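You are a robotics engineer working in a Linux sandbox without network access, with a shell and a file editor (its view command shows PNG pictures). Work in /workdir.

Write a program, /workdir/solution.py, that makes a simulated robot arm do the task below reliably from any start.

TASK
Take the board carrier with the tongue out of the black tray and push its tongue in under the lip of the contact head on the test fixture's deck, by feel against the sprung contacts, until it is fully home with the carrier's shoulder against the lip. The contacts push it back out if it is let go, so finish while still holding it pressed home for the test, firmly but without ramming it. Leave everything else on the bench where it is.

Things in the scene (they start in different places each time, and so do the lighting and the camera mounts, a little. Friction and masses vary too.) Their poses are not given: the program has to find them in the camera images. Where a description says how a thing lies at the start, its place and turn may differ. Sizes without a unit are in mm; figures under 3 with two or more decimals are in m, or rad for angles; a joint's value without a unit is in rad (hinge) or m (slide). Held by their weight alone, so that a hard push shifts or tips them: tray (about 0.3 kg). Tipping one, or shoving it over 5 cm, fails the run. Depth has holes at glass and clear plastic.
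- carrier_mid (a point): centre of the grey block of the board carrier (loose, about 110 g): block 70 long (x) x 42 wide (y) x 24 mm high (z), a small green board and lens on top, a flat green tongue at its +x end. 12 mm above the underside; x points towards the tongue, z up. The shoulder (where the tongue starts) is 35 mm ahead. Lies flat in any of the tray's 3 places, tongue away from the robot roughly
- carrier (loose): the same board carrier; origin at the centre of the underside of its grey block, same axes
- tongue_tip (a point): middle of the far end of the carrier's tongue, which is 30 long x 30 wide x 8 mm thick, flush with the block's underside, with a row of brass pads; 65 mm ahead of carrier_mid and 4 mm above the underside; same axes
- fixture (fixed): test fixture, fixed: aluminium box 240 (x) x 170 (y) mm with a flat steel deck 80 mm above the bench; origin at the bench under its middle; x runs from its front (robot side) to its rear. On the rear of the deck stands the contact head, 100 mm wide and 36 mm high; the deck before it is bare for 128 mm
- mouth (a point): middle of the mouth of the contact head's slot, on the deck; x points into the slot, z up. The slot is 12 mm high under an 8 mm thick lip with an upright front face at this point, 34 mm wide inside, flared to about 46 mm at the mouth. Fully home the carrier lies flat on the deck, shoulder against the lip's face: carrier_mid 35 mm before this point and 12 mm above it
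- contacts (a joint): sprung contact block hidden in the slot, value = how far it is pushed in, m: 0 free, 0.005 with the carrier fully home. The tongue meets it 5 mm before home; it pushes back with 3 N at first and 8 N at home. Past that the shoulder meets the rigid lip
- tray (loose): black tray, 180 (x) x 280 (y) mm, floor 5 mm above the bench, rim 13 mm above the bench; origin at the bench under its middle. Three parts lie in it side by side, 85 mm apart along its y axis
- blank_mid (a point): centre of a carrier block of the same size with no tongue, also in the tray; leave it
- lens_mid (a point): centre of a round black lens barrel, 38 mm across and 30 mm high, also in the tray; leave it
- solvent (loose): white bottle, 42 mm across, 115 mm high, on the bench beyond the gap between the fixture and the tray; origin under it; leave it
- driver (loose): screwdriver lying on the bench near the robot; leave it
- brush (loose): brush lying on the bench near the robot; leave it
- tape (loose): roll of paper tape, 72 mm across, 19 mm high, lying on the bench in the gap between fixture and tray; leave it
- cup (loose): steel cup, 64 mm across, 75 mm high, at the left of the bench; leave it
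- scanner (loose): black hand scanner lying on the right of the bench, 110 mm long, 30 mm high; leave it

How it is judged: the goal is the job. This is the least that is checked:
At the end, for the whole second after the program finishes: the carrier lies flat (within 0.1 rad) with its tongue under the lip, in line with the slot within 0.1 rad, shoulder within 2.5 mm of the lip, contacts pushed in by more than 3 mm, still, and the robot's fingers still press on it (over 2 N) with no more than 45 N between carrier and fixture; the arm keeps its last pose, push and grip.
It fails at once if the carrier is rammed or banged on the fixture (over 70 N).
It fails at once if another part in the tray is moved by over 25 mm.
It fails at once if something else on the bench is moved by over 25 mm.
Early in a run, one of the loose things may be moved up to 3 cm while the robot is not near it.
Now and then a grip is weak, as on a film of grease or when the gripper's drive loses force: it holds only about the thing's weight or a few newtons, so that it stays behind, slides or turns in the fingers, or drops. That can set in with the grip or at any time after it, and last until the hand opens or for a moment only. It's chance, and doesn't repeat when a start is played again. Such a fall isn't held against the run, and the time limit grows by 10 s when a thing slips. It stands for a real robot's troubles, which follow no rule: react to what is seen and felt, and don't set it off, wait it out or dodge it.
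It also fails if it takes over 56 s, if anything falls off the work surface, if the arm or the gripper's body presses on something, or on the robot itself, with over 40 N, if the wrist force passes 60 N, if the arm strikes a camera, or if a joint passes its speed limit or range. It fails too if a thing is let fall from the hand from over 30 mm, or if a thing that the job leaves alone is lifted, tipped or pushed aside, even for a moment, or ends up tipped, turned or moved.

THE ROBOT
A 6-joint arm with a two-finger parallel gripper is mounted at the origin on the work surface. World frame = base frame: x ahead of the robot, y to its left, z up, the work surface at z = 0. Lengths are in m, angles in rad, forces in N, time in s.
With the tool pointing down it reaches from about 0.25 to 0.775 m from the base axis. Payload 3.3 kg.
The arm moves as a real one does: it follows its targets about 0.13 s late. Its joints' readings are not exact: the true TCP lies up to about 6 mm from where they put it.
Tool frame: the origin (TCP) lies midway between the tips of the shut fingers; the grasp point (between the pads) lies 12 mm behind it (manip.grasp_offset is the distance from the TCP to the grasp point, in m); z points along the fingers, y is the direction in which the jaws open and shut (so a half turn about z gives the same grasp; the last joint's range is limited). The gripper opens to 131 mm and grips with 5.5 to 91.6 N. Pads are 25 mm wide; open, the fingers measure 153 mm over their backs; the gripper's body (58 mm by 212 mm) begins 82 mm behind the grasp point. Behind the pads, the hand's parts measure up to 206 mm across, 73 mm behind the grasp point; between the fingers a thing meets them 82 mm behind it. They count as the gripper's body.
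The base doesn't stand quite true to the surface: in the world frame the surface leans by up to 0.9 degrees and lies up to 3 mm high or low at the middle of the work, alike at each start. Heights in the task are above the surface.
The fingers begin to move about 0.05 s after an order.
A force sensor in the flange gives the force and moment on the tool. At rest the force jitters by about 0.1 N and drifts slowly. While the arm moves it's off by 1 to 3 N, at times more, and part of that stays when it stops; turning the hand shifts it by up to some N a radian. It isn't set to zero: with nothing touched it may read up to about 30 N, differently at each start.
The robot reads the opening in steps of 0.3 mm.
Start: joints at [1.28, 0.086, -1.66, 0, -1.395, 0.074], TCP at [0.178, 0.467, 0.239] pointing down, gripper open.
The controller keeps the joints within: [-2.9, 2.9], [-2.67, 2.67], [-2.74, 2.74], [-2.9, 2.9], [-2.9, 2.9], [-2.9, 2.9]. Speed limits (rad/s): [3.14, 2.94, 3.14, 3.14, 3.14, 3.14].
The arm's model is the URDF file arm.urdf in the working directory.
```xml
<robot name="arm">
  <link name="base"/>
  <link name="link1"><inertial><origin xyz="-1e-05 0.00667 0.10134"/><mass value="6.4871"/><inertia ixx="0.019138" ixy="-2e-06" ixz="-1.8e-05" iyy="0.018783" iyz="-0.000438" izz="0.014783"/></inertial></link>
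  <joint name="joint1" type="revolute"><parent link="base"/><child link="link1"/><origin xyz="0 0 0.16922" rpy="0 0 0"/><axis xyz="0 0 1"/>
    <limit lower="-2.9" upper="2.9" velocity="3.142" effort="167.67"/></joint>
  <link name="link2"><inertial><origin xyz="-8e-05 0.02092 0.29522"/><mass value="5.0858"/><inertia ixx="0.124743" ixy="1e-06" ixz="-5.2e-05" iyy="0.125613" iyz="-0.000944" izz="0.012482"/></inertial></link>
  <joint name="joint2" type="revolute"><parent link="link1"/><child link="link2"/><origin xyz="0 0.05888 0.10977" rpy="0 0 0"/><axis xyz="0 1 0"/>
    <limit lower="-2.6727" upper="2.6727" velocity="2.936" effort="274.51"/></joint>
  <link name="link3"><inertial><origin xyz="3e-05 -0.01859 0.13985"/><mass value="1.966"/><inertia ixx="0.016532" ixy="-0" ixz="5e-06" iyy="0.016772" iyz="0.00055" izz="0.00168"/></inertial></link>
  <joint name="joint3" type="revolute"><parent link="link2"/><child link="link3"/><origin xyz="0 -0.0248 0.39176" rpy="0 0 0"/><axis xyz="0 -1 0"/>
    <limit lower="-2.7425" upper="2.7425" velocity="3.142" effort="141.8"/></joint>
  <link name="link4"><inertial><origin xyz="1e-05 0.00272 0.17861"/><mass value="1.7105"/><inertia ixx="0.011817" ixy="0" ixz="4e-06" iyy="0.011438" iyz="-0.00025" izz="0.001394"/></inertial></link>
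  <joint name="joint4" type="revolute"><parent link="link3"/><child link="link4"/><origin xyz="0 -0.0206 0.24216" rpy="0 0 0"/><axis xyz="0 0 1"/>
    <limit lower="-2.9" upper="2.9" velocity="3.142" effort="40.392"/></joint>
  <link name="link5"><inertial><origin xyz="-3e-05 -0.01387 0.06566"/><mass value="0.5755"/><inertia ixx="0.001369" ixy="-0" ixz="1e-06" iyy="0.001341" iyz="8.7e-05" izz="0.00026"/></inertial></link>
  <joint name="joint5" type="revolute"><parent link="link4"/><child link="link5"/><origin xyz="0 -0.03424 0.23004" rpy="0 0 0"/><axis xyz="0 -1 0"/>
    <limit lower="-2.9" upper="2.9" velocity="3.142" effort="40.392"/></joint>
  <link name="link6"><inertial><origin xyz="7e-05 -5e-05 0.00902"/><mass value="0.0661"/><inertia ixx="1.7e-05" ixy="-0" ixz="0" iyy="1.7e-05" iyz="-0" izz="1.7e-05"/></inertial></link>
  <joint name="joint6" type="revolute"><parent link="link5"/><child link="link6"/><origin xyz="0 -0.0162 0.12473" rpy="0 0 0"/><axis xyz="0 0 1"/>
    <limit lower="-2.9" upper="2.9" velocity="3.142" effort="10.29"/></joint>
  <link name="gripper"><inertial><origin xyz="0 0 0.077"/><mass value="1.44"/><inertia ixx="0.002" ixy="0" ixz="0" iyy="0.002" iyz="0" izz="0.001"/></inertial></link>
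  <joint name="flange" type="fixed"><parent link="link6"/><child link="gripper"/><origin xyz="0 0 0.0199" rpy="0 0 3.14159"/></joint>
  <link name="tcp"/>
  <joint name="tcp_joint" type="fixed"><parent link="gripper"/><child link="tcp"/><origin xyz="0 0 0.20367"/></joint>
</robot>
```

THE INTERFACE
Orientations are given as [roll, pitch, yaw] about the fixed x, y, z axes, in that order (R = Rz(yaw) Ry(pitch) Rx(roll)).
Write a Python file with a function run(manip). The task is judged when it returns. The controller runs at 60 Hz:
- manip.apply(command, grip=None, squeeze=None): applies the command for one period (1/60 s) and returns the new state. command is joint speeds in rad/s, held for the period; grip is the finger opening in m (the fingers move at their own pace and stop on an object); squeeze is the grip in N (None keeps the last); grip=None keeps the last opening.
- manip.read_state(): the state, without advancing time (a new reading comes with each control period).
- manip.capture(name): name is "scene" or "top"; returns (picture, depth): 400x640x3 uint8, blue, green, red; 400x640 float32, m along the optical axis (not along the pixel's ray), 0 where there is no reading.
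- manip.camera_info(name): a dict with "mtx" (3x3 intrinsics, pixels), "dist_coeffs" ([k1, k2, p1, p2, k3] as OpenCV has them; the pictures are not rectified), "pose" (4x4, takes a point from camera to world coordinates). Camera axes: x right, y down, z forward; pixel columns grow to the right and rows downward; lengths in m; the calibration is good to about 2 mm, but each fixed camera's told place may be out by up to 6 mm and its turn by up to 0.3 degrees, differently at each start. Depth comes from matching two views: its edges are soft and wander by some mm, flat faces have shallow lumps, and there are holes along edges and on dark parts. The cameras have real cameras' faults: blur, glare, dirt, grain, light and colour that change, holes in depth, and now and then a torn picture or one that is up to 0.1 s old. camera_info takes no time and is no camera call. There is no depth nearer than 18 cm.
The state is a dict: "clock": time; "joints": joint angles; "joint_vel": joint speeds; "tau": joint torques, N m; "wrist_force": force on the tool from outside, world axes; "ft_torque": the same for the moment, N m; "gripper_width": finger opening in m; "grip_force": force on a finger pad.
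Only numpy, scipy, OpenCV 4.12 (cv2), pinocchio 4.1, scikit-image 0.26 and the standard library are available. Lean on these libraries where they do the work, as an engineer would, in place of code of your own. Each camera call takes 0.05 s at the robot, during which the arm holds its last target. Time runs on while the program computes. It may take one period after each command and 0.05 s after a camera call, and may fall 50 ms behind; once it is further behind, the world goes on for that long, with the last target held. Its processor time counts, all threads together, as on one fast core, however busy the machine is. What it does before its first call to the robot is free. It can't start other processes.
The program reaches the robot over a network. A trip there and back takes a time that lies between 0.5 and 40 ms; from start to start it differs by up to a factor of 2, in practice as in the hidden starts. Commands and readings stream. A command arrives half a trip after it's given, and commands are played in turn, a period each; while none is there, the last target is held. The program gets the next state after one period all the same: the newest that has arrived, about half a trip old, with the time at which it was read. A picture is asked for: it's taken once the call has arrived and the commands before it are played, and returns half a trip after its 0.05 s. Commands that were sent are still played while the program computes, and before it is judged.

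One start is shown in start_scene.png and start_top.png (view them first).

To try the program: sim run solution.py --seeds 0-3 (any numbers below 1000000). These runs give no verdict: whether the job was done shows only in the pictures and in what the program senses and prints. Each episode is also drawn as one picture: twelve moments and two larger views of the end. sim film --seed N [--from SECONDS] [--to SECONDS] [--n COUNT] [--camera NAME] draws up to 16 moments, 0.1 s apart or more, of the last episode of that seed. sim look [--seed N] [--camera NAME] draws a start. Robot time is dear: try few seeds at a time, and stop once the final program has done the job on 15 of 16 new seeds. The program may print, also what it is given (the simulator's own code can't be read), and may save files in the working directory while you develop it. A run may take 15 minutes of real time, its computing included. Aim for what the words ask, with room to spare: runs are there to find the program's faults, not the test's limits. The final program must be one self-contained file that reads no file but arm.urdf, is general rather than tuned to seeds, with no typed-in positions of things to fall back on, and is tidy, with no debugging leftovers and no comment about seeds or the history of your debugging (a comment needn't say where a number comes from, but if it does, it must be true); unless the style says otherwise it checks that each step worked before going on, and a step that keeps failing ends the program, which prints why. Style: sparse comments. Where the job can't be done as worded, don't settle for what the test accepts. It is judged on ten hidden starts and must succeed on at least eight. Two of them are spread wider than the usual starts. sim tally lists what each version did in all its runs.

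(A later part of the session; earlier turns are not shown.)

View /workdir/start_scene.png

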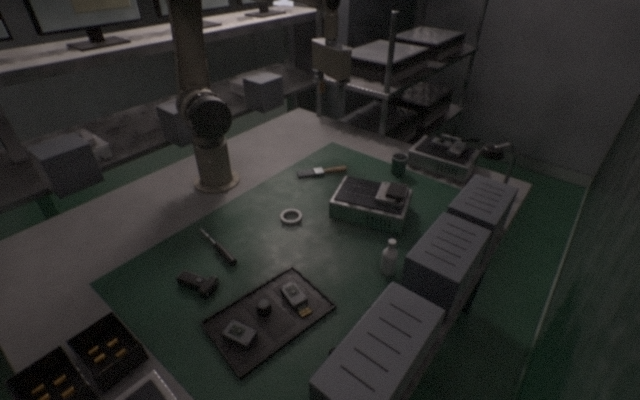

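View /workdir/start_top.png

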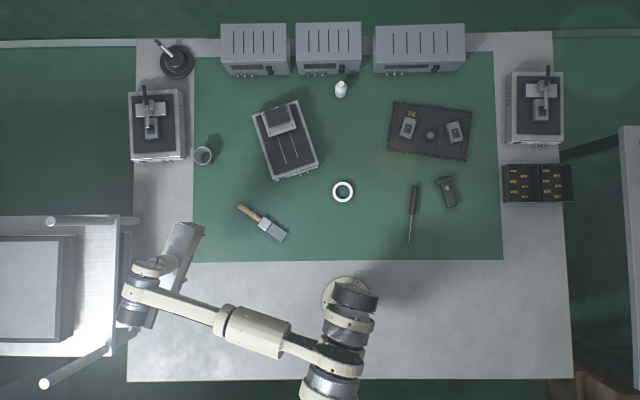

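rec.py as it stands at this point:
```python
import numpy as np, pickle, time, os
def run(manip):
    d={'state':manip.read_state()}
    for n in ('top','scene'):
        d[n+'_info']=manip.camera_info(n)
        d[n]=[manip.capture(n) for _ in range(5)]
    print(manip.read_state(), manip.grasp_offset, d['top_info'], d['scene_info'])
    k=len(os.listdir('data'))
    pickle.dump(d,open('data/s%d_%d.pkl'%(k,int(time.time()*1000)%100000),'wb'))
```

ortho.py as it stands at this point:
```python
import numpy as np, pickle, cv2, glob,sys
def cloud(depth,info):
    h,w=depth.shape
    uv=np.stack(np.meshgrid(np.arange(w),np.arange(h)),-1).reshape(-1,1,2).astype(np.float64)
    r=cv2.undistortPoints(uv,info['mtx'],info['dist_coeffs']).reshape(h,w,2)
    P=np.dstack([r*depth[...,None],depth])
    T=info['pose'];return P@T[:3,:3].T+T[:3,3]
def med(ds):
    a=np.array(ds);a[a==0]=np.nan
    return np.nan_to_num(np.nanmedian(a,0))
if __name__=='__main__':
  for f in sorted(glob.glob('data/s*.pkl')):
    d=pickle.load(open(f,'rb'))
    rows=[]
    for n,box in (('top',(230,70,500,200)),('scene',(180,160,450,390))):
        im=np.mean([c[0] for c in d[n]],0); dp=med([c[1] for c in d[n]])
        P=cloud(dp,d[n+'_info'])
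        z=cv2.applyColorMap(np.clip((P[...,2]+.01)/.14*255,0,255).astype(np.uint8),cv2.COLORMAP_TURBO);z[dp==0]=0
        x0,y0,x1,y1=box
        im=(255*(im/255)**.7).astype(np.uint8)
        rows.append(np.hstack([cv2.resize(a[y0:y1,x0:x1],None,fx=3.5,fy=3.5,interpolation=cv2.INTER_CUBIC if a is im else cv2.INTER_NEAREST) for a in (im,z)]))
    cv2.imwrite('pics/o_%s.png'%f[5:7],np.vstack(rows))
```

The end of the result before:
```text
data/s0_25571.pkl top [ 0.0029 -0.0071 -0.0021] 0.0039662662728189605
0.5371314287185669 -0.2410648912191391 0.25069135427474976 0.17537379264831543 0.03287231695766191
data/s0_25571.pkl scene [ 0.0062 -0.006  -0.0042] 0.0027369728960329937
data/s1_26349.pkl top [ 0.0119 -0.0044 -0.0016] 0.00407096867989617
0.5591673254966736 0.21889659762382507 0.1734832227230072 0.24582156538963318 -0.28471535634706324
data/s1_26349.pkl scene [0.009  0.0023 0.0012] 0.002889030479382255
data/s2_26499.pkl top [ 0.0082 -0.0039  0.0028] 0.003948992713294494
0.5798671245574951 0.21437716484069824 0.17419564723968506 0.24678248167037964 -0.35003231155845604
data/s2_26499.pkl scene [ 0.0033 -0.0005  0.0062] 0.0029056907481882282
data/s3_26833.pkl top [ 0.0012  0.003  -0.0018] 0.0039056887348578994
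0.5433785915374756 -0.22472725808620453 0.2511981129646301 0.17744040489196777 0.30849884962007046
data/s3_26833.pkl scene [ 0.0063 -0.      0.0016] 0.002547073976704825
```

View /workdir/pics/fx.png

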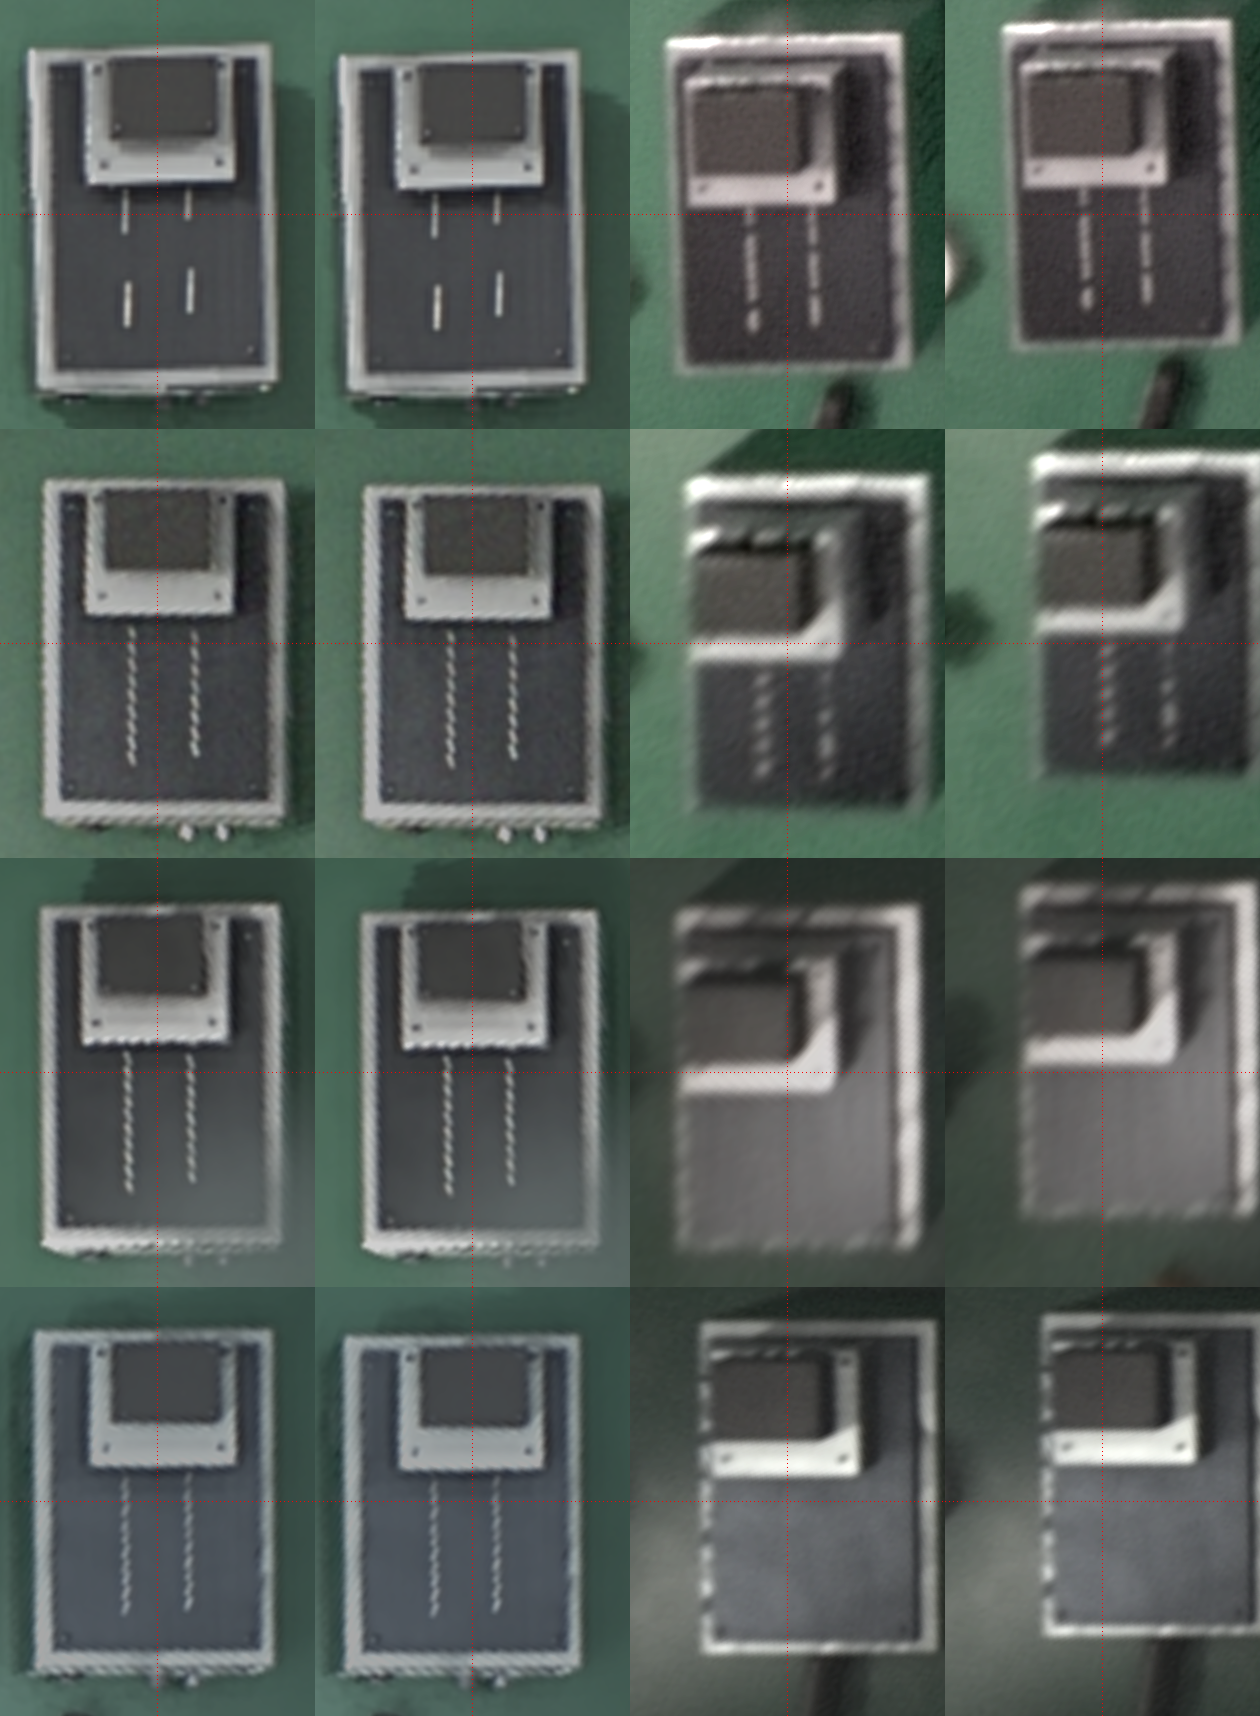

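```bash
cd /workdir; sed -i '/print(manip/d' rec.py; sim run rec.py --seeds 4-11 >/dev/null; cat > o3.py <<'E'
import numpy as np, pickle, cv2, glob,sys
from ortho import *
def proj(P,info):
    T=np.linalg.inv(info['pose']);r=cv2.Rodrigues(T[:3,:3])[0]
    return cv2.projectPoints(P.reshape(-1,3),r,T[:3,3],info['mtx'],info['dist_coeffs'])[0].reshape(P.shape[:-1]+(2,)).astype(np.float32)
out=[]
for f in sorted(glob.glob('data/s*.pkl'),key=lambda s:int(s[6:].split('_')[0])):
    d=pickle.load(open(f,'rb'))
    n='top'
    im=np.median([c[0] for c in d[n]],0).astype(np.uint8)
    u,v=np.meshgrid(np.arange(800,200,-2)/1e3,np.arange(500,-500,-2)/1e3,indexing='ij')
    out.append(cv2.remap(im,proj(np.dstack([u,v,u*0+.029]),d[n+'_info']),None,cv2.INTER_CUBIC))
cv2.imwrite('pics/all.png',np.vstack([np.hstack(out[i:i+3]) for i in range(0,12,3)]))
E
python3 o3.py
```

View /workdir/pics/all.png

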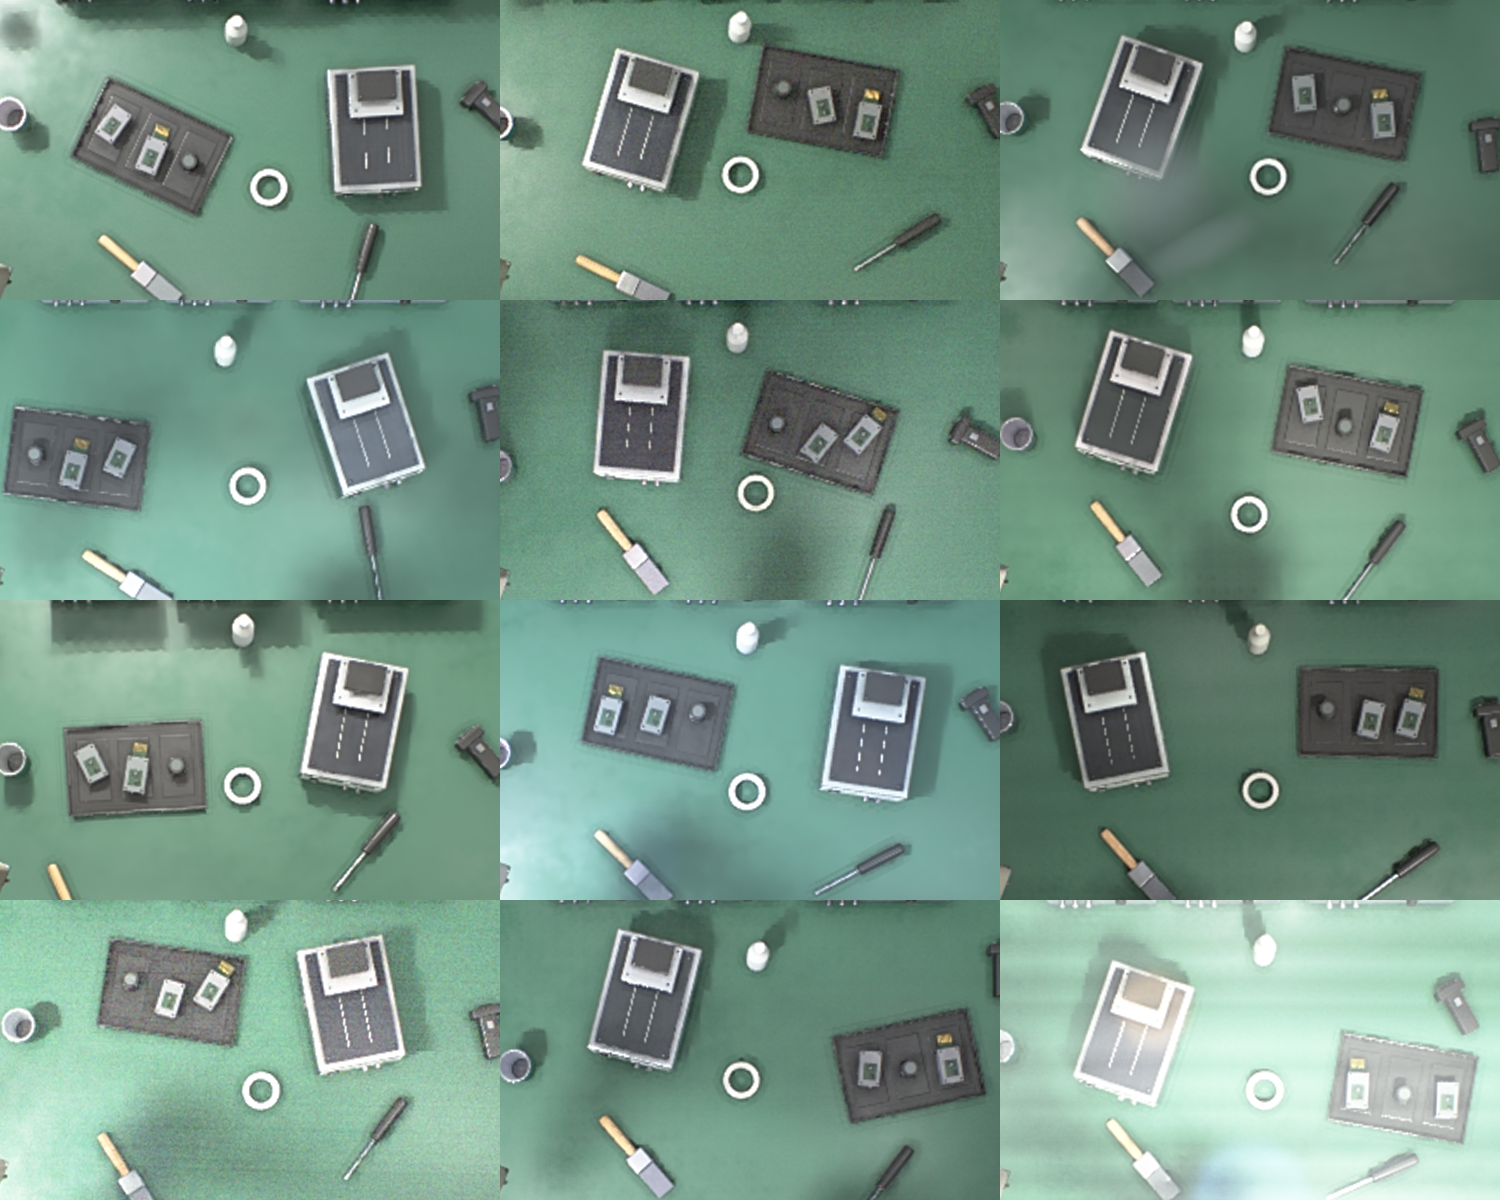

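```bash
cd /workdir; cat > vis.py <<'E'
import cv2
import numpy as np
import pinocchio as pin
from scipy import ndimage, optimize

cv2.setNumThreads(1)

DECK_Z = 0.080
FLOOR_Z = 0.005
BLOCK_H = 0.024
TONGUE_H = 0.008
LIP_X = 0.020
HEAD_W = 0.100
SHOULDER = 0.035

# Weights on (blue, green, red).
BRIGHT = (0.3, 0.1, 0.6)
YELLOW = (-1.0, 0.3, 0.7)


class Failure(Exception):
    pass


def rot(yaw):
    c, s = np.cos(yaw), np.sin(yaw)
    return np.array([[c, -s, 0], [s, c, 0], [0, 0, 1]])


def shifted(pose, x=0.0, y=0.0, z=0.0):
    """A pose [x, y, z, yaw] moved along its own axes."""
    return pose + np.append(rot(pose[3]) @ [x, y, z], 0)


def local(pose, point):
    return (np.asarray(point)[..., :3] - pose[:3]) @ rot(pose[3])


def grid(*axes):
    return np.stack(np.meshgrid(*axes, indexing="ij"), -1).reshape(-1, len(axes))


def edge(a, b, z, step, colour, n=8):
    """Point pairs across the line a-b; the one displaced by +step has more of the colour."""
    line = np.c_[np.linspace(a, b, n), np.full(n, z)]
    step = np.append(step, 0)
    return line + step, line - step, np.array(colour, np.float32)


def block_edges(d=0.003):
    z = BLOCK_H
    return ([edge((-0.030, s * 0.021), (0.030, s * 0.021), z, (0, -s * d), BRIGHT, 12) for s in (1, -1)]
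            + [edge((s * 0.035, -0.016), (s * 0.035, 0.016), z, (-s * d, 0), BRIGHT) for s in (1, -1)])


BLOCK = block_edges()
BOARD = [edge((-0.012, s * 0.012), (0.008, s * 0.012), BLOCK_H, (0, s * 0.004), BRIGHT, 5) for s in (1, -1)]
PADS = ([edge((0.051, s * 0.015), (0.060, s * 0.015), TONGUE_H, (0, -s * 0.006), YELLOW, 3) for s in (1, -1)]
        + [edge((0.064, -0.009), (0.064, 0.009), TONGUE_H, (-0.007, 0), YELLOW, 4)])
CARRIER = BLOCK + BOARD + PADS
DECK = ([edge((-0.100, s * 0.073), (0.060, s * 0.073), DECK_Z, (0, s * 0.003), BRIGHT, 40) for s in (1, -1)]
        + [edge((-0.108, -0.065), (-0.108, 0.065), DECK_Z, (-0.003, 0), BRIGHT, 25),
           edge((LIP_X, -0.045), (LIP_X, 0.045), DECK_Z + 0.020, (0.003, 0), BRIGHT, 25)])


class View:
    """The median of a few frames from one camera."""

    def __init__(self, manip, name, frames=3):
        shots = [manip.capture(name) for _ in range(frames)]
        info = manip.camera_info(name)
        self.mtx, self.dist, self.pose = (np.array(info[k], float) for k in ("mtx", "dist_coeffs", "pose"))
        self.image = cv2.GaussianBlur(np.median([s[0] for s in shots], 0).astype(np.float32), (0, 0), 0.6)
        self.depths = [s[1] for s in shots]

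    def cloud(self, stride=2):
        depth = np.median([d[::stride, ::stride] for d in self.depths], 0)
        pixels = grid(*(np.arange(n) * float(stride) for n in depth.shape))[:, ::-1]
        rays = cv2.undistortPoints(pixels[:, None].copy(), self.mtx, self.dist).reshape(*depth.shape, 2)
        points = np.dstack([rays * depth[..., None], depth]) @ self.pose[:3, :3].T + self.pose[:3, 3]
        points[depth == 0] = np.nan
        return points

    def colours(self, points):
        """Colours seen at world points, shape (rows, columns, 3)."""
        p = (points - self.pose[:3, 3]) @ self.pose[:3, :3]
        xy = p[..., :2] / p[..., 2:]
        r2 = (xy ** 2).sum(-1, keepdims=True)
        uv = xy * (1 + r2 * (self.dist[0] + r2 * self.dist[1])) * self.mtx.diagonal()[:2] + self.mtx[:2, 2]
        return cv2.remap(self.image, uv.astype(np.float32), None, cv2.INTER_LINEAR, borderMode=cv2.BORDER_REPLICATE)

    def contrasts(self, model, poses):
        """Mean contrast across each edge of the model, for each pose."""
        poses = np.atleast_2d(poses)
        p = np.concatenate([e[0] for e in model] + [e[1] for e in model])
        c, s = np.cos(poses[:, 3:]), np.sin(poses[:, 3:])
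        turned = np.dstack([c * p[:, 0] - s * p[:, 1], s * p[:, 0] + c * p[:, 1], 0 * c + p[:, 2]])
        more, less = np.split(self.colours(turned + poses[:, None, :3]), 2, axis=1)
        parts = np.split(more - less, np.cumsum([len(e[0]) for e in model])[:-1], axis=1)
        return np.stack([part.mean(1) @ e[2] for part, e in zip(parts, model)], 1)

    def score(self, model, poses):
        return np.exp(np.log(np.maximum(self.contrasts(model, poses), 0.3)).mean(1))

    def search(self, model, poses):
        return poses[np.argmax(self.score(model, poses))]

    def refine(self, model, pose):
        steps = np.array([[0.002, 0, 0, 0], [0, 0.002, 0, 0], [0, 0, 0, 0.03]])
        best = optimize.minimize(lambda u: -self.score(model, pose + u @ steps)[0], np.zeros(3), method="Nelder-Mead",
                                 options=dict(initial_simplex=np.eye(4, 3), xatol=0.03, fatol=0.05))
        return pose + best.x @ steps


def in_reach(points):
    radius = np.hypot(points[..., 0], points[..., 1])
    return (radius > 0.25) & (radius < 0.80) & (points[..., 0] > 0.2) & (np.abs(points[..., 1]) < 0.52)


def bench_plane(cloud):
    """Coefficients of z = a x + b y + c."""
    points = cloud[in_reach(cloud) & (np.abs(cloud[..., 2]) < 0.025)]
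    rows, keep = np.c_[points[:, :2], np.ones(len(points))], slice(None)
    for tolerance in (0.012, 0.008, 0.007, 0.007):
        plane = np.linalg.lstsq(rows[keep], points[keep, 2], rcond=None)[0]
        keep = np.abs(rows @ plane - points[:, 2]) < tolerance
    return plane


def on_plane(plane, x, y):
    return plane[0] * x + plane[1] * y + plane[2]


def find_fixture(view, cloud, plane):
    height = cloud[..., 2] - on_plane(plane, cloud[..., 0], cloud[..., 1])
    raised = ndimage.binary_opening((height > 0.055) & (height < 0.14) & (cloud[..., 0] > 0.2), iterations=2)
    labels, count = ndimage.label(raised)
    best, best_score = None, 8.0
    for label in range(1, count + 1):
        (x, y), size, angle = cv2.minAreaRect(cloud[labels == label][:, :2].astype(np.float32))
        if not in_reach(np.array([x, y])) or np.abs(np.sort(size) - [0.170, 0.240]).max() > 0.04:
            continue
        yaw = np.radians(angle) + (np.pi / 2 if size[0] < size[1] else 0)
        rough = np.array([x, y, on_plane(plane, x, y), (yaw + np.pi / 2) % np.pi - np.pi / 2])
        span = np.arange(-0.015, 0.016, 0.003)
        pose = view.refine(DECK, view.search(DECK, rough + grid(span, span, [0], np.arange(-0.09, 0.1, 0.03))))
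        score = view.score(DECK, pose)[0]
        if score > best_score:
            best, best_score = pose, score
    return best


def find_carrier(view, support):
    """The carrier's pose, or None; support(x, y) is the height that it would lie at."""
    xs, ys = np.arange(0.2, 0.82, 0.003), np.arange(-0.54, 0.54, 0.003)
    xy = grid(xs, ys).reshape(len(xs), len(ys), 2)
    points = np.dstack([xy, support(xy[..., 0], xy[..., 1]) + TONGUE_H])
    yellow = view.colours(points) @ np.float32(YELLOW)
    spots = cv2.GaussianBlur(yellow, (0, 0), 2) - cv2.GaussianBlur(yellow, (0, 0), 5)
    peaks = (spots == ndimage.maximum_filter(spots, 9)) & in_reach(points)
    found = []
    for x, y, z in points[peaks][np.argsort(-spots[peaks])[:8]]:
        span = [-0.004, 0, 0.004]
        poses = [x, y, z - TONGUE_H, 0] + grid(span, span, [0], np.arange(-np.pi, np.pi, 0.08))
        poses[:, :2] -= 0.056 * np.c_[np.cos(poses[:, 3]), np.sin(poses[:, 3])]
        found.append(view.search(CARRIER, poses))
    pose = view.refine(CARRIER, view.search(CARRIER, np.array(found)))
    pose = view.refine(BLOCK, pose)
    print(np.sort(view.score(CARRIER, np.array(found)))[::-1][:3].round(1), view.contrasts(CARRIER, pose).round(0))
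    return pose
E
cat > tv.py <<'E'
from vis import *
import pickle,glob,time
np.set_printoptions(precision=4,suppress=True,linewidth=200)
class M:
    def __init__(s,d):s.d=d;s.i=0
    def capture(s,n):s.i+=1;return s.d[n][s.i%5]
    def camera_info(s,n):return s.d[n+'_info']
def crop(v,pose,z,hx,hy,res,model):
    xs=np.arange(hx,-hx,-res);ys=np.arange(hy,-hy,-res)
    g=grid(xs,ys,[z])@rot(pose[3]).T+pose[:3]
    o=v.colours(g.reshape(len(xs),len(ys),3));o=np.clip((o-o.min())/(o.max()-o.min())*255,0,255).astype(np.uint8)
    for e in model:
        for p in (e[0]+e[1])/2: cv2.circle(o,(int((hy-p[1])/res),int((hx-p[0])/res)),1,(0,0,255),-1)
    return o
A=[];B=[];C=[];PL=[]
for f in sorted(glob.glob('data/s*.pkl'),key=lambda s:int(s[6:].split('_')[0])):
    m=M(pickle.load(open(f,'rb')));t=time.time()
    v=View(m,'top');c=v.cloud();pl=bench_plane(c);t1=time.time();fx=find_fixture(v,c,pl);t2=time.time()
    print(f,pl,fx,v.contrasts(DECK,fx).round(0))
    ca=find_carrier(v,lambda x,y:on_plane(pl,x,y)+.005);t3=time.time()
    s=View(m,'scene');pl2=bench_plane(s.cloud());cs=find_carrier(s,lambda x,y:on_plane(pl2,x,y)+.005)
    print('   ',ca,cs-ca,np.diff([t,t1,t2,t3]));PL.append([*pl[:2],on_plane(pl,.55,0),*pl2[:2],on_plane(pl2,.55,0)])
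    A.append(crop(v,fx,.08,.13,.1,.0008,DECK));B.append(crop(v,ca,.024,.08,.05,.0004,CARRIER));C.append(crop(s,cs,.024,.08,.05,.0004,CARRIER))
print(np.mean(PL,0),np.std(PL,0))
cv2.imwrite('pics/a.png',np.vstack([np.hstack(X[i:i+6]) for X in (A,B,C) for i in (0,6)]))
E
python3 tv.py
```

View /workdir/pics/a.png

```text
data/s0_25571.pkl [ 0.0023 -0.007  -0.0032] [ 0.5365 -0.2401 -0.0003  0.0559] [[ 82.  68.  79. 128.]]
[68.2 10.1  9.9] [[71. 94. 67. 81. 71. 76. 52. 63. 68.]]
[14.9  5.4  5. ] [[22. 29. 21. 24. 14. 19.  9.  8.  7.]]
    [ 0.4909  0.1987  0.0018 -0.3649] [ 0.0004  0.0019 -0.0018 -0.0276] [0.2201 0.3552 0.1974]
data/s1_26349.pkl [ 0.0128 -0.0041 -0.0079] [ 0.5554  0.215  -0.0017 -0.2846] [[104.  62.  98. 129.]]
[58.2 12.6  9.3] [[55. 67. 53. 69. 50. 54. 61. 62. 74.]]
[23.4  4.2  4.1] [[25. 31. 29. 27. 22. 24. 19. 22. 23.]]
    [ 0.5598 -0.2344  0.006  -0.2014] [-0.0065 -0.0003  0.0008  0.0224] [0.0474 0.0509 0.1285]
data/s2_26499.pkl [ 0.0083 -0.0048 -0.0013] [ 0.5769  0.2127  0.0024 -0.3479] [[ 90.  52.  57. 122.]]
[45.2  9.2  7.9] [[44. 59. 51. 51. 44. 46. 49. 48. 51.]]
[22.2  5.6  5.2] [[16. 33. 31. 23. 17. 15. 23. 26. 30.]]
    [ 0.5602 -0.2649  0.0101  0.0727] [-0.0039 -0.0046  0.0018  0.0029] [0.0395 0.0489 0.1232]
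data/s3_26833.pkl [ 0.007   0.0025 -0.0051] [ 0.5459 -0.2231 -0.0019  0.3172] [[ 82.  63.  87. 117.]]
[45.7 10.   9.7] [[58. 62. 55. 58. 53. 57. 39. 36. 44.]]
[5.8 5.1 4.1] [[ 5.  9.  9. 10.  2.  4.  5.  6.  6.]]
    [ 0.4616  0.3549  0.0044 -0.2679] [ 0.0134 -0.022   0.0028 -0.0228] [0.0385 0.0454 0.1235]
data/s4_24054.pkl [ 0.009  -0.0093 -0.0051] [ 0.5642  0.214  -0.002  -0.0845] [[ 94.  86. 102. 123.]]
[47.8 10.1  9.8] [[66. 57. 68. 56. 60. 61. 38. 32. 43.]]
[25.9  5.7  5.3] [[29. 27. 36. 19. 24. 31. 28. 24. 31.]]
    [ 0.5321 -0.2244  0.0075 -0.7145] [ 0.0028  0.0027 -0.0017 -0.0061] [0.0422 0.0453 0.1273]
data/s5_25009.pkl [ 0.0057 -0.0058  0.0021] [ 0.589   0.2284  0.0041 -0.2978] [[ 81.  79.  80. 120.]]
[52.9  9.4  8.3] [[81. 59. 75. 58. 54. 58. 38. 38. 43.]]
[18.2  3.4  3.2] [[16. 24. 29. 13. 16. 17. 18. 19. 21.]]
    [ 0.534  -0.2667  0.0121 -0.3034] [ 0.0075 -0.0032 -0.0016 -0.0073] [0.0357 0.0465 0.1263]
data/s6_25453.pkl [ 0.0117 -0.0036 -0.0046] [ 0.5498 -0.2006  0.0026 -0.1898] [[106.  94.  82. 147.]]
[55.6 11.9 10.8] [[64. 77. 62. 83. 58. 60. 51. 47. 55.]]
[4.8 3.3 2.6] [[8. 7. 4. 7. 2. 3. 5. 5. 6.]]
    [ 0.452   0.2294  0.0056 -0.1393] [ 0.0019  0.0047 -0.0026  0.027 ] [0.0396 0.0484 0.1348]
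data/s7_26508.pkl [ 0.0086 -0.0029 -0.0002] [ 0.5295 -0.2366  0.005  -0.159 ] [[ 93.  76.  95. 115.]]
[63.2  8.3  5. ] [[83. 96. 69. 77. 65. 71. 54. 41. 52.]]
[8.5 5.2 3.9] [[ 9. 21. 25. 18.  3. -5. 12. 11. 13.]]
    [ 0.5687  0.2845  0.0094 -0.2555] [ 0.0048 -0.0114 -0.0026  0.014 ] [0.0537 0.0486 0.1395]
data/s8_36000.pkl [ 0.0097 -0.0052  0.0031] [0.5519 0.2654 0.0071 0.197 ] [[ 67.  92.  77. 113.]]
[46.5  8.6  8.3] [[68. 56. 57. 49. 53. 55. 33. 31. 37.]]
[40.8  6.2  6.1] [[46. 38. 51. 37. 37. 39. 41. 37. 46.]]
    [ 0.5619 -0.318   0.0158 -0.278 ] [ 0.0106 -0.0034 -0.0138 -0.0019] [0.0435 0.0521 0.132 ]
data/s9_38214.pkl [ 0.0097 -0.0048  0.0022] [ 0.5842 -0.1927  0.0088  0.1932] [[ 87.  83.  86. 110.]]
[72.6 10.3  9. ] [[ 91. 103.  90.  81.  80.  87.  51.  57.  57.]]
[23.7  7.9  7.7] [[41. 65. 60. 18. 16. 20. 13. 15. 16.]]
    [ 0.6188  0.0782  0.0134 -0.551 ] [-0.0059 -0.0018 -0.0056 -0.0523] [0.0465 0.0666 0.1401]
data/s10_38404.pkl [ 0.0041 -0.0014 -0.0204] [ 0.5974  0.2089 -0.0182 -0.2486] [[ 71.  62.  61. 116.]]
[51.8  9.7  9.5] [[40. 55. 56. 55. 53. 50. 50. 56. 63.]]
[17.2  3.7  3.1] [[16. 25. 24. 17. 13. 14. 22. 22. 24.]]
    [ 0.472  -0.405  -0.0127  0.1589] [ 0.0048  0.0055  0.0178 -0.0132] [0.0666 0.0558 0.1203]
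data/s11_39198.pkl [-0.0019 -0.0063  0.0001] [ 0.5296  0.2304 -0.0023 -0.3279] [[47. 31. 43. 33.]]
[44.5  7.6  7.4] [[62. 43. 61. 44. 35. 37. 41. 42. 44.]]
[15.3  4.7  4.2] [[18. 19. 20. 20. 11. 13. 16. 16. 17.]]
    [ 0.4206 -0.2139  0.0056 -0.0406] [ 0.0049 -0.0053 -0.001  -0.0185] [0.0411 0.0583 0.1228]
[ 0.0072 -0.0044  0.0006  0.0064 -0.0028  0.0004] [0.004  0.0029 0.0066 0.003  0.003  0.0035]
```

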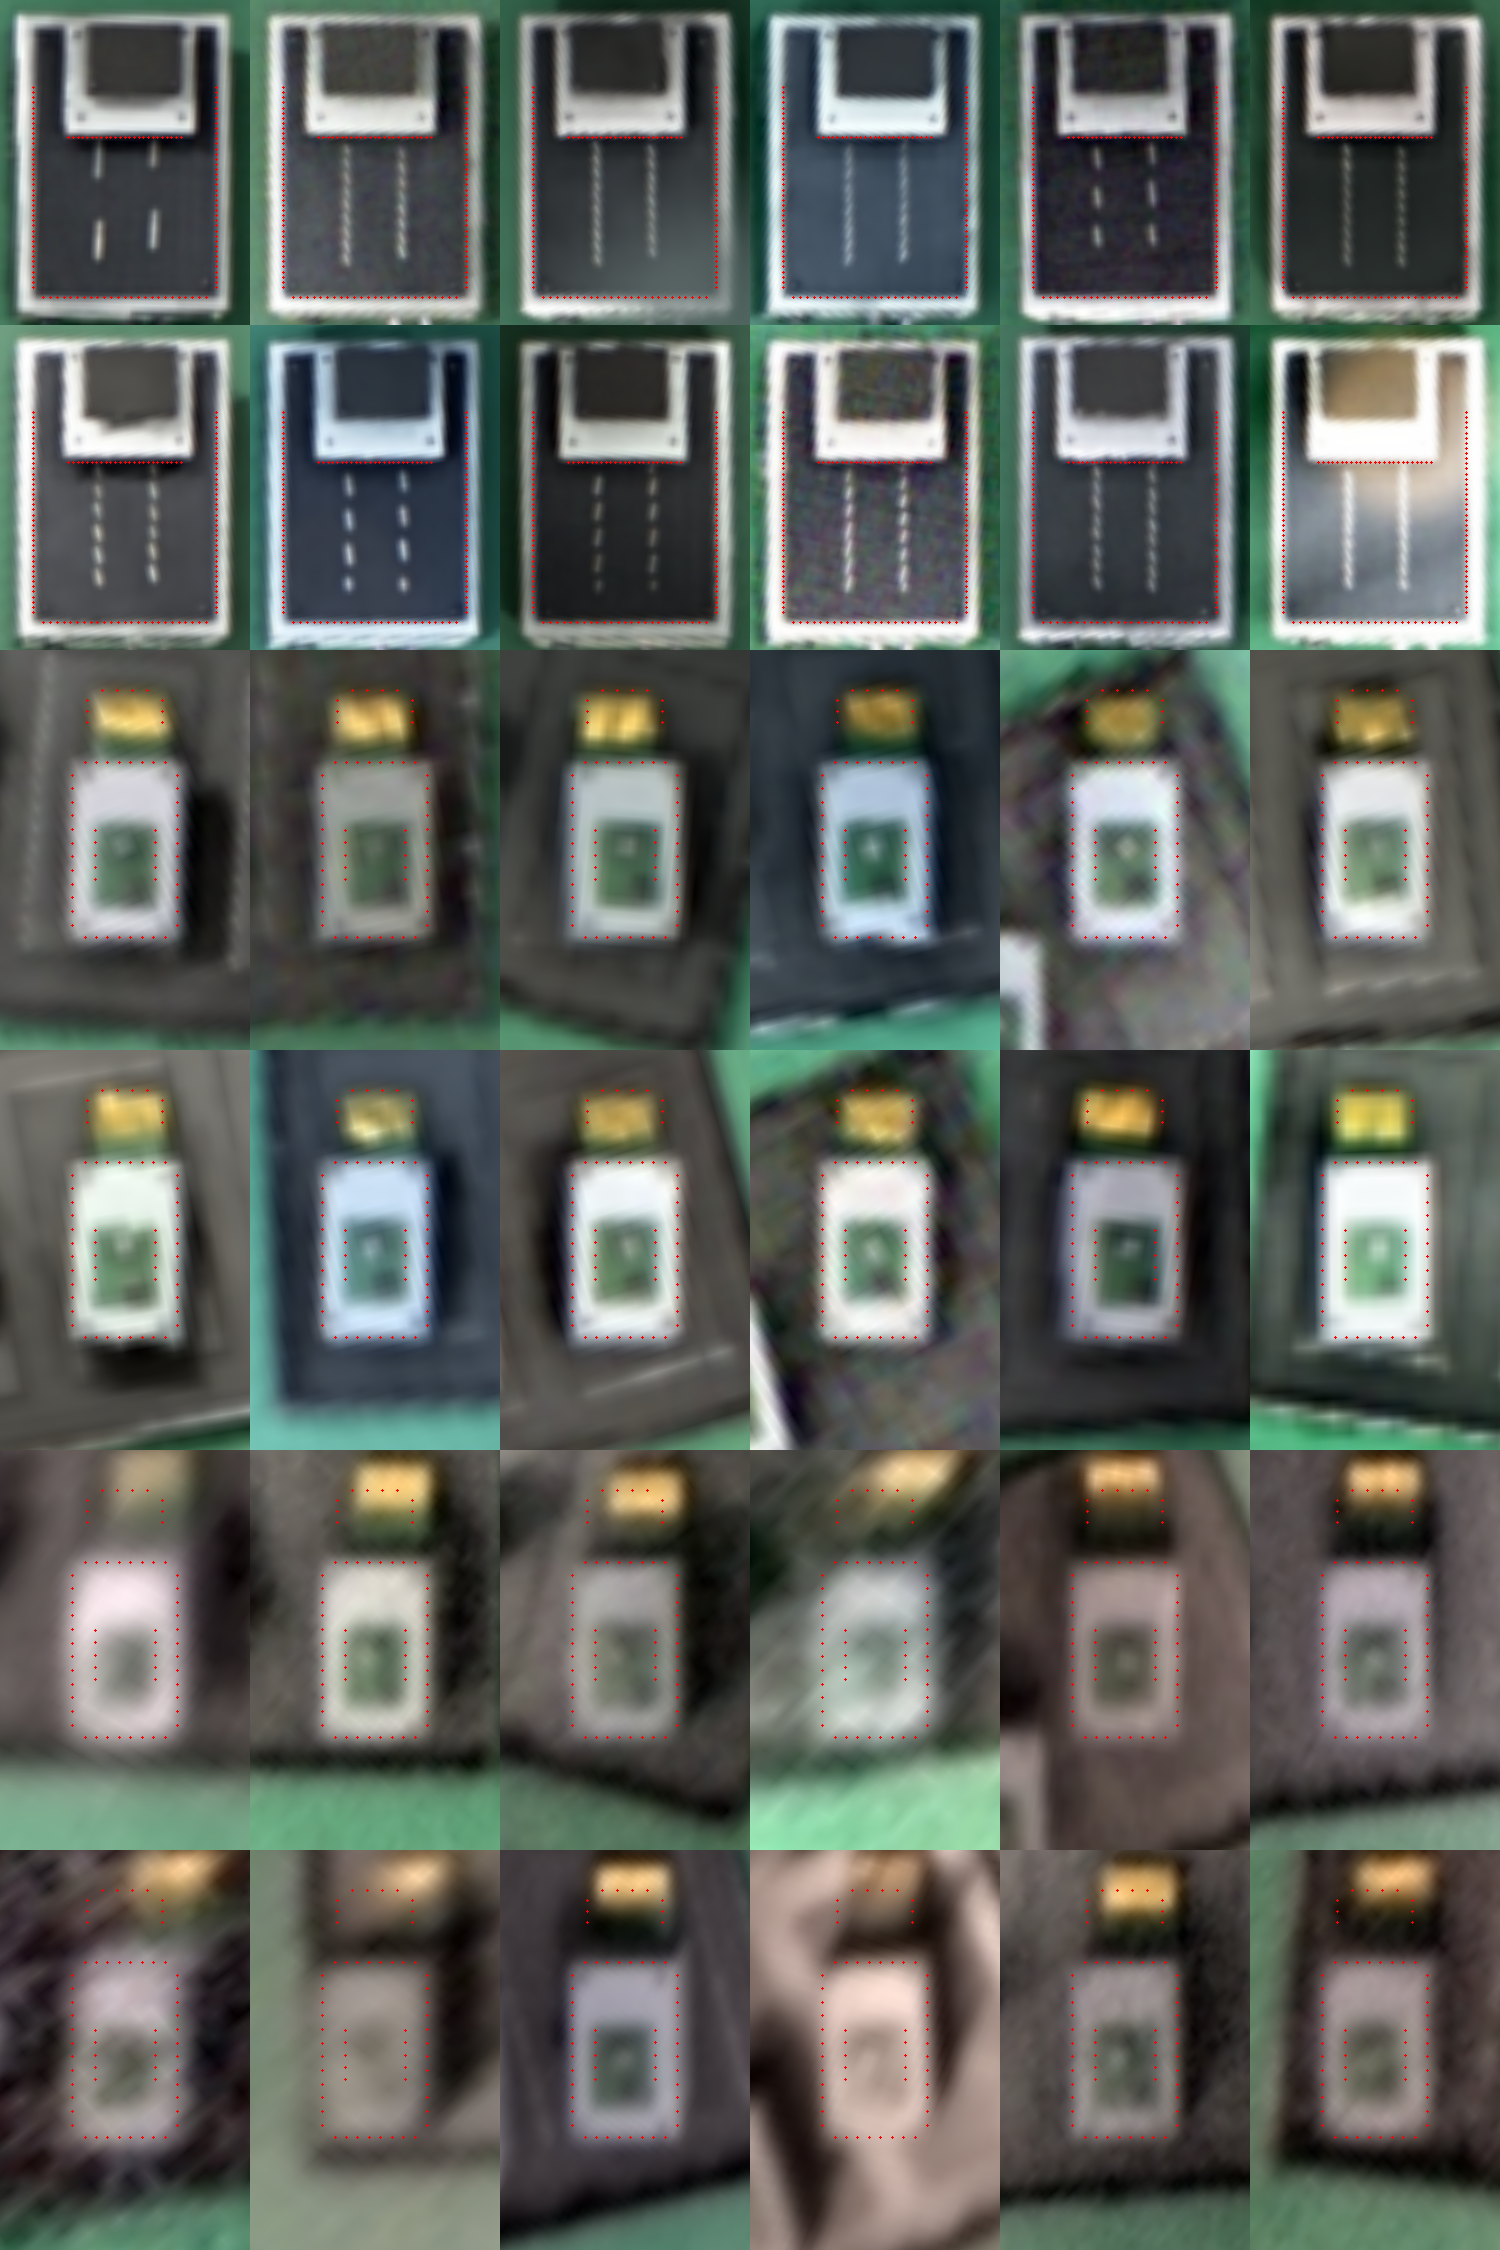

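```bash
cd /workdir; cat > arm.py <<'E'


DT = 1 / 60
DOWN = np.diag([1.0, -1.0, -1.0])


class Arm:
    """Moves the downward-pointing tool through poses [x, y, z, yaw]."""

    def __init__(self, manip):
        self.model = pin.buildModelFromUrdf("arm.urdf")
        self.data = self.model.createData()
        self.tcp = self.model.getFrameId("tcp")
        self.manip = manip
        self.state = manip.read_state()
        self.q = np.array(self.state["joints"])
        self.target = self.pose
        self.forces = [np.array(self.state["wrist_force"])]

    def placement(self, q):
        pin.forwardKinematics(self.model, self.data, q)
        return pin.updateFramePlacement(self.model, self.data, self.tcp)

    @property
    def pose(self):
        tcp = self.placement(np.array(self.state["joints"]))
        return np.append(tcp.translation, np.arctan2(-tcp.rotation[1, 0], -tcp.rotation[0, 0]))

    def force(self, n=2):
        return np.mean(self.forces[-n:], 0)

    def step(self, target, grip=None, squeeze=None):
        q, turn = self.q.copy(), rot(target[3] + np.pi) @ DOWN
        for _ in range(3):
            tcp = self.placement(q)
            error = np.r_[target[:3] - tcp.translation, pin.log3(turn @ tcp.rotation.T)]
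            jacobian = pin.computeFrameJacobian(self.model, self.data, q, self.tcp, pin.LOCAL_WORLD_ALIGNED)
            q += np.linalg.solve(jacobian.T @ jacobian + 1e-5 * np.eye(6), jacobian.T @ error)
        speed = (q - self.q) / DT
        speed /= max(1, np.abs(speed).max() / 2.0)
        self.q += speed * DT
        self.target = np.array(target)
        self.state = self.manip.apply(speed, grip=grip, squeeze=squeeze)
        self.forces.append(np.array(self.state["wrist_force"]))

    def wait(self, seconds, grip=None, squeeze=None):
        for _ in range(round(seconds / DT)):
            self.step(self.target, grip, squeeze)

    def move(self, goal, speed=0.4):
        start = self.target
        span = goal - start
        length = max(np.linalg.norm(span[:3]), 0.2 * abs(span[3]))
        steps = int(np.ceil(max(length / speed, 1.8 * length ** 0.5, 0.15) / DT))
        for s in np.arange(1, steps + 1) / steps:
            self.step(start + span * s ** 3 * (10 - 15 * s + 6 * s * s))

    def touch(self, direction, reach, speed=0.012, threshold=4.0):
        start, zero = self.target, self.force(6)
        d = np.append(direction, 0)
        for s in np.arange(0, reach, speed * DT):
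            self.step(start + s * d)
            if (zero - self.force()) @ direction > threshold:
                hit = self.pose
                self.step(self.target - d * ((self.target - hit) @ d) * .5)
                self.step(self.target - d * ((self.target - hit) @ d))
                return hit
        return None
E
cat > log.py <<'E'


class Log:
    def __init__(s, m):
        s.m = m; s.rows = []; s.marks = []; s.shots = []; s.grasp_offset = m.grasp_offset; s.arm = None
    def read_state(s): return s.m.read_state()
    def camera_info(s, n): return s.m.camera_info(n)
    def capture(s, n):
        r = s.m.capture(n); s.shots.append((n, len(s.rows), r)); return r
    def apply(s, c, grip=None, squeeze=None):
        st = s.m.apply(c, grip=grip, squeeze=squeeze); s.rows.append((np.array(c), grip, st)); return st
_run = run
def run(manip):
    import pickle, time
    np.set_printoptions(precision=4, suppress=True, linewidth=200)
    l = Log(manip)
    try:
        _run(l)
    finally:
        name = 'logs/%d.pkl' % (time.time() * 100 % 1e7)
        print(name)
        pickle.dump(dict(rows=l.rows, shots=l.shots, info={n: manip.camera_info(n) for n in ('top', 'scene')}), open(name, 'wb'))
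E
cat > ex.py <<'E'
def run(manip):
    arm = Arm(manip); print(arm.pose)
    v = View(manip, 'top'); c = v.cloud(); pl = bench_plane(c); fx = find_fixture(v, c, pl); fx[2] = 0
    ca = find_carrier(v, lambda x, y: 0 * x + .005)
    P = lambda *a: print(round(arm.state['clock'], 2), *a)
    arm.wait(.1, .06, 10)
    arm.move(shifted(fx, -.02, 0, .2)); arm.move(shifted(fx, -.02, 0, .095)); arm.wait(.3)
    h = arm.touch(np.array([0, 0, -1.]), .035); P('deck', local(fx, h)); fx[2] = h[2] - .08
    arm.wait(.4)
    arm.move(shifted(fx, -.012, 0, .086)); arm.wait(.3)
    h = arm.touch(rot(fx[3])[:, 0], .04); P('lip', local(fx, h)); fx = shifted(fx, local(fx, h)[0] + .0125 - LIP_X)
    arm.wait(.4)
    arm.move(shifted(fx, 0, 0, .086)); arm.wait(.7, .131)
    h = arm.touch(rot(fx[3])[:, 0], .03, .03); P('straddle', h); arm.wait(.3)
    z = arm.force(6); arm.wait(1, .09, 6); f = (arm.force(6) - z) @ rot(fx[3]); w = arm.state['gripper_width']; P(w, f)
    fx = shifted(fx, 0, -np.sign(f[1]) * (w - .1) / 2)
    arm.wait(.4, .131); arm.move(shifted(fx, .03, 0, .086)); arm.wait(.8, .09, 6); P(arm.state['gripper_width'], (arm.force(6) - z) @ rot(fx[3]))
    arm.wait(.4, .131); arm.move(shifted(fx, .03, 0, .16)); arm.wait(.1, .066)
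    View(manip, 'top', 1); View(manip, 'scene', 1)
    arm.move(shifted(ca, 0, 0, .1)); arm.wait(.2); View(manip, 'scene', 1)
    arm.move(shifted(ca, 0, 0, .04)); arm.wait(.3); View(manip, 'scene', 1)
    h = arm.touch(np.array([0, 0, -1.]), .06, .02); P('floor', h)
    arm.move(shifted(h, 0, 0, .005)); arm.wait(1, .02, 50); P(arm.state['gripper_width'], arm.state['grip_force'])
    arm.move(shifted(h, 0, 0, .11)); arm.move(shifted(fx, -.06, 0, .11)); arm.wait(.3); View(manip, 'scene', 1); View(manip, 'top', 1)
    arm.move(shifted(fx, -.06, 0, .092)); arm.wait(.3)
    h = arm.touch(np.array([0, 0, -1.]), .02); P('down', local(fx, h))
    arm.move(shifted(h, 0, 0, .001)); arm.wait(.3)
    h = arm.touch(rot(fx[3])[:, 0], .06, .01, 18); P('home', h if h is None else local(fx, h))
    arm.wait(2); View(manip, 'scene', 1)
E
mkdir -p logs; cat vis.py arm.py ex.py log.py > dev.py; sim run dev.py --seeds 1 --film; ls pics
```

```text
seed 1: ran (27.13 s, 0.31 s of it while the program computed)
  peaks (forces smoothed over 0.04 s; joint_speed as a share of its limit): {'wrist_N': 55.16, 'joint_speed': 0.64}
  printed:
    [ 0.1783  0.4669  0.2381 -1.9356]
    [46.1  9.8  9.2] [[58. 62. 56. 57. 53. 57. 39. 37. 44.]]
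    5.17 deck [-0.0196 -0.0001  0.0762]
    6.33 lip [-0.0171 -0.0007  0.0828]
    7.97 straddle [ 0.5211 -0.2338  0.0832 -0.5962]
    9.28 0.08995099999999999 [10.2396 10.1395 -0.7828]
    10.81 0.032848999999999996 [-22.6127  42.3745  25.1034]
    15.82 floor [ 0.4619  0.3551  0.0212 -1.1749]
    17.6 0.019955 0.0
    21.87 down [-0.0597 -0.0002  0.0799]
    23.78 home [-0.0595 -0.0005  0.0799]
    logs/1945463.pkl
seed 1 drawn, picture: /workdir/pics/film_13_1.png
1 run
a.png
all.png
film_13_1.png
fx.png
o_s0.png
o_s1.png
o_s2.png
o_s3.png
```

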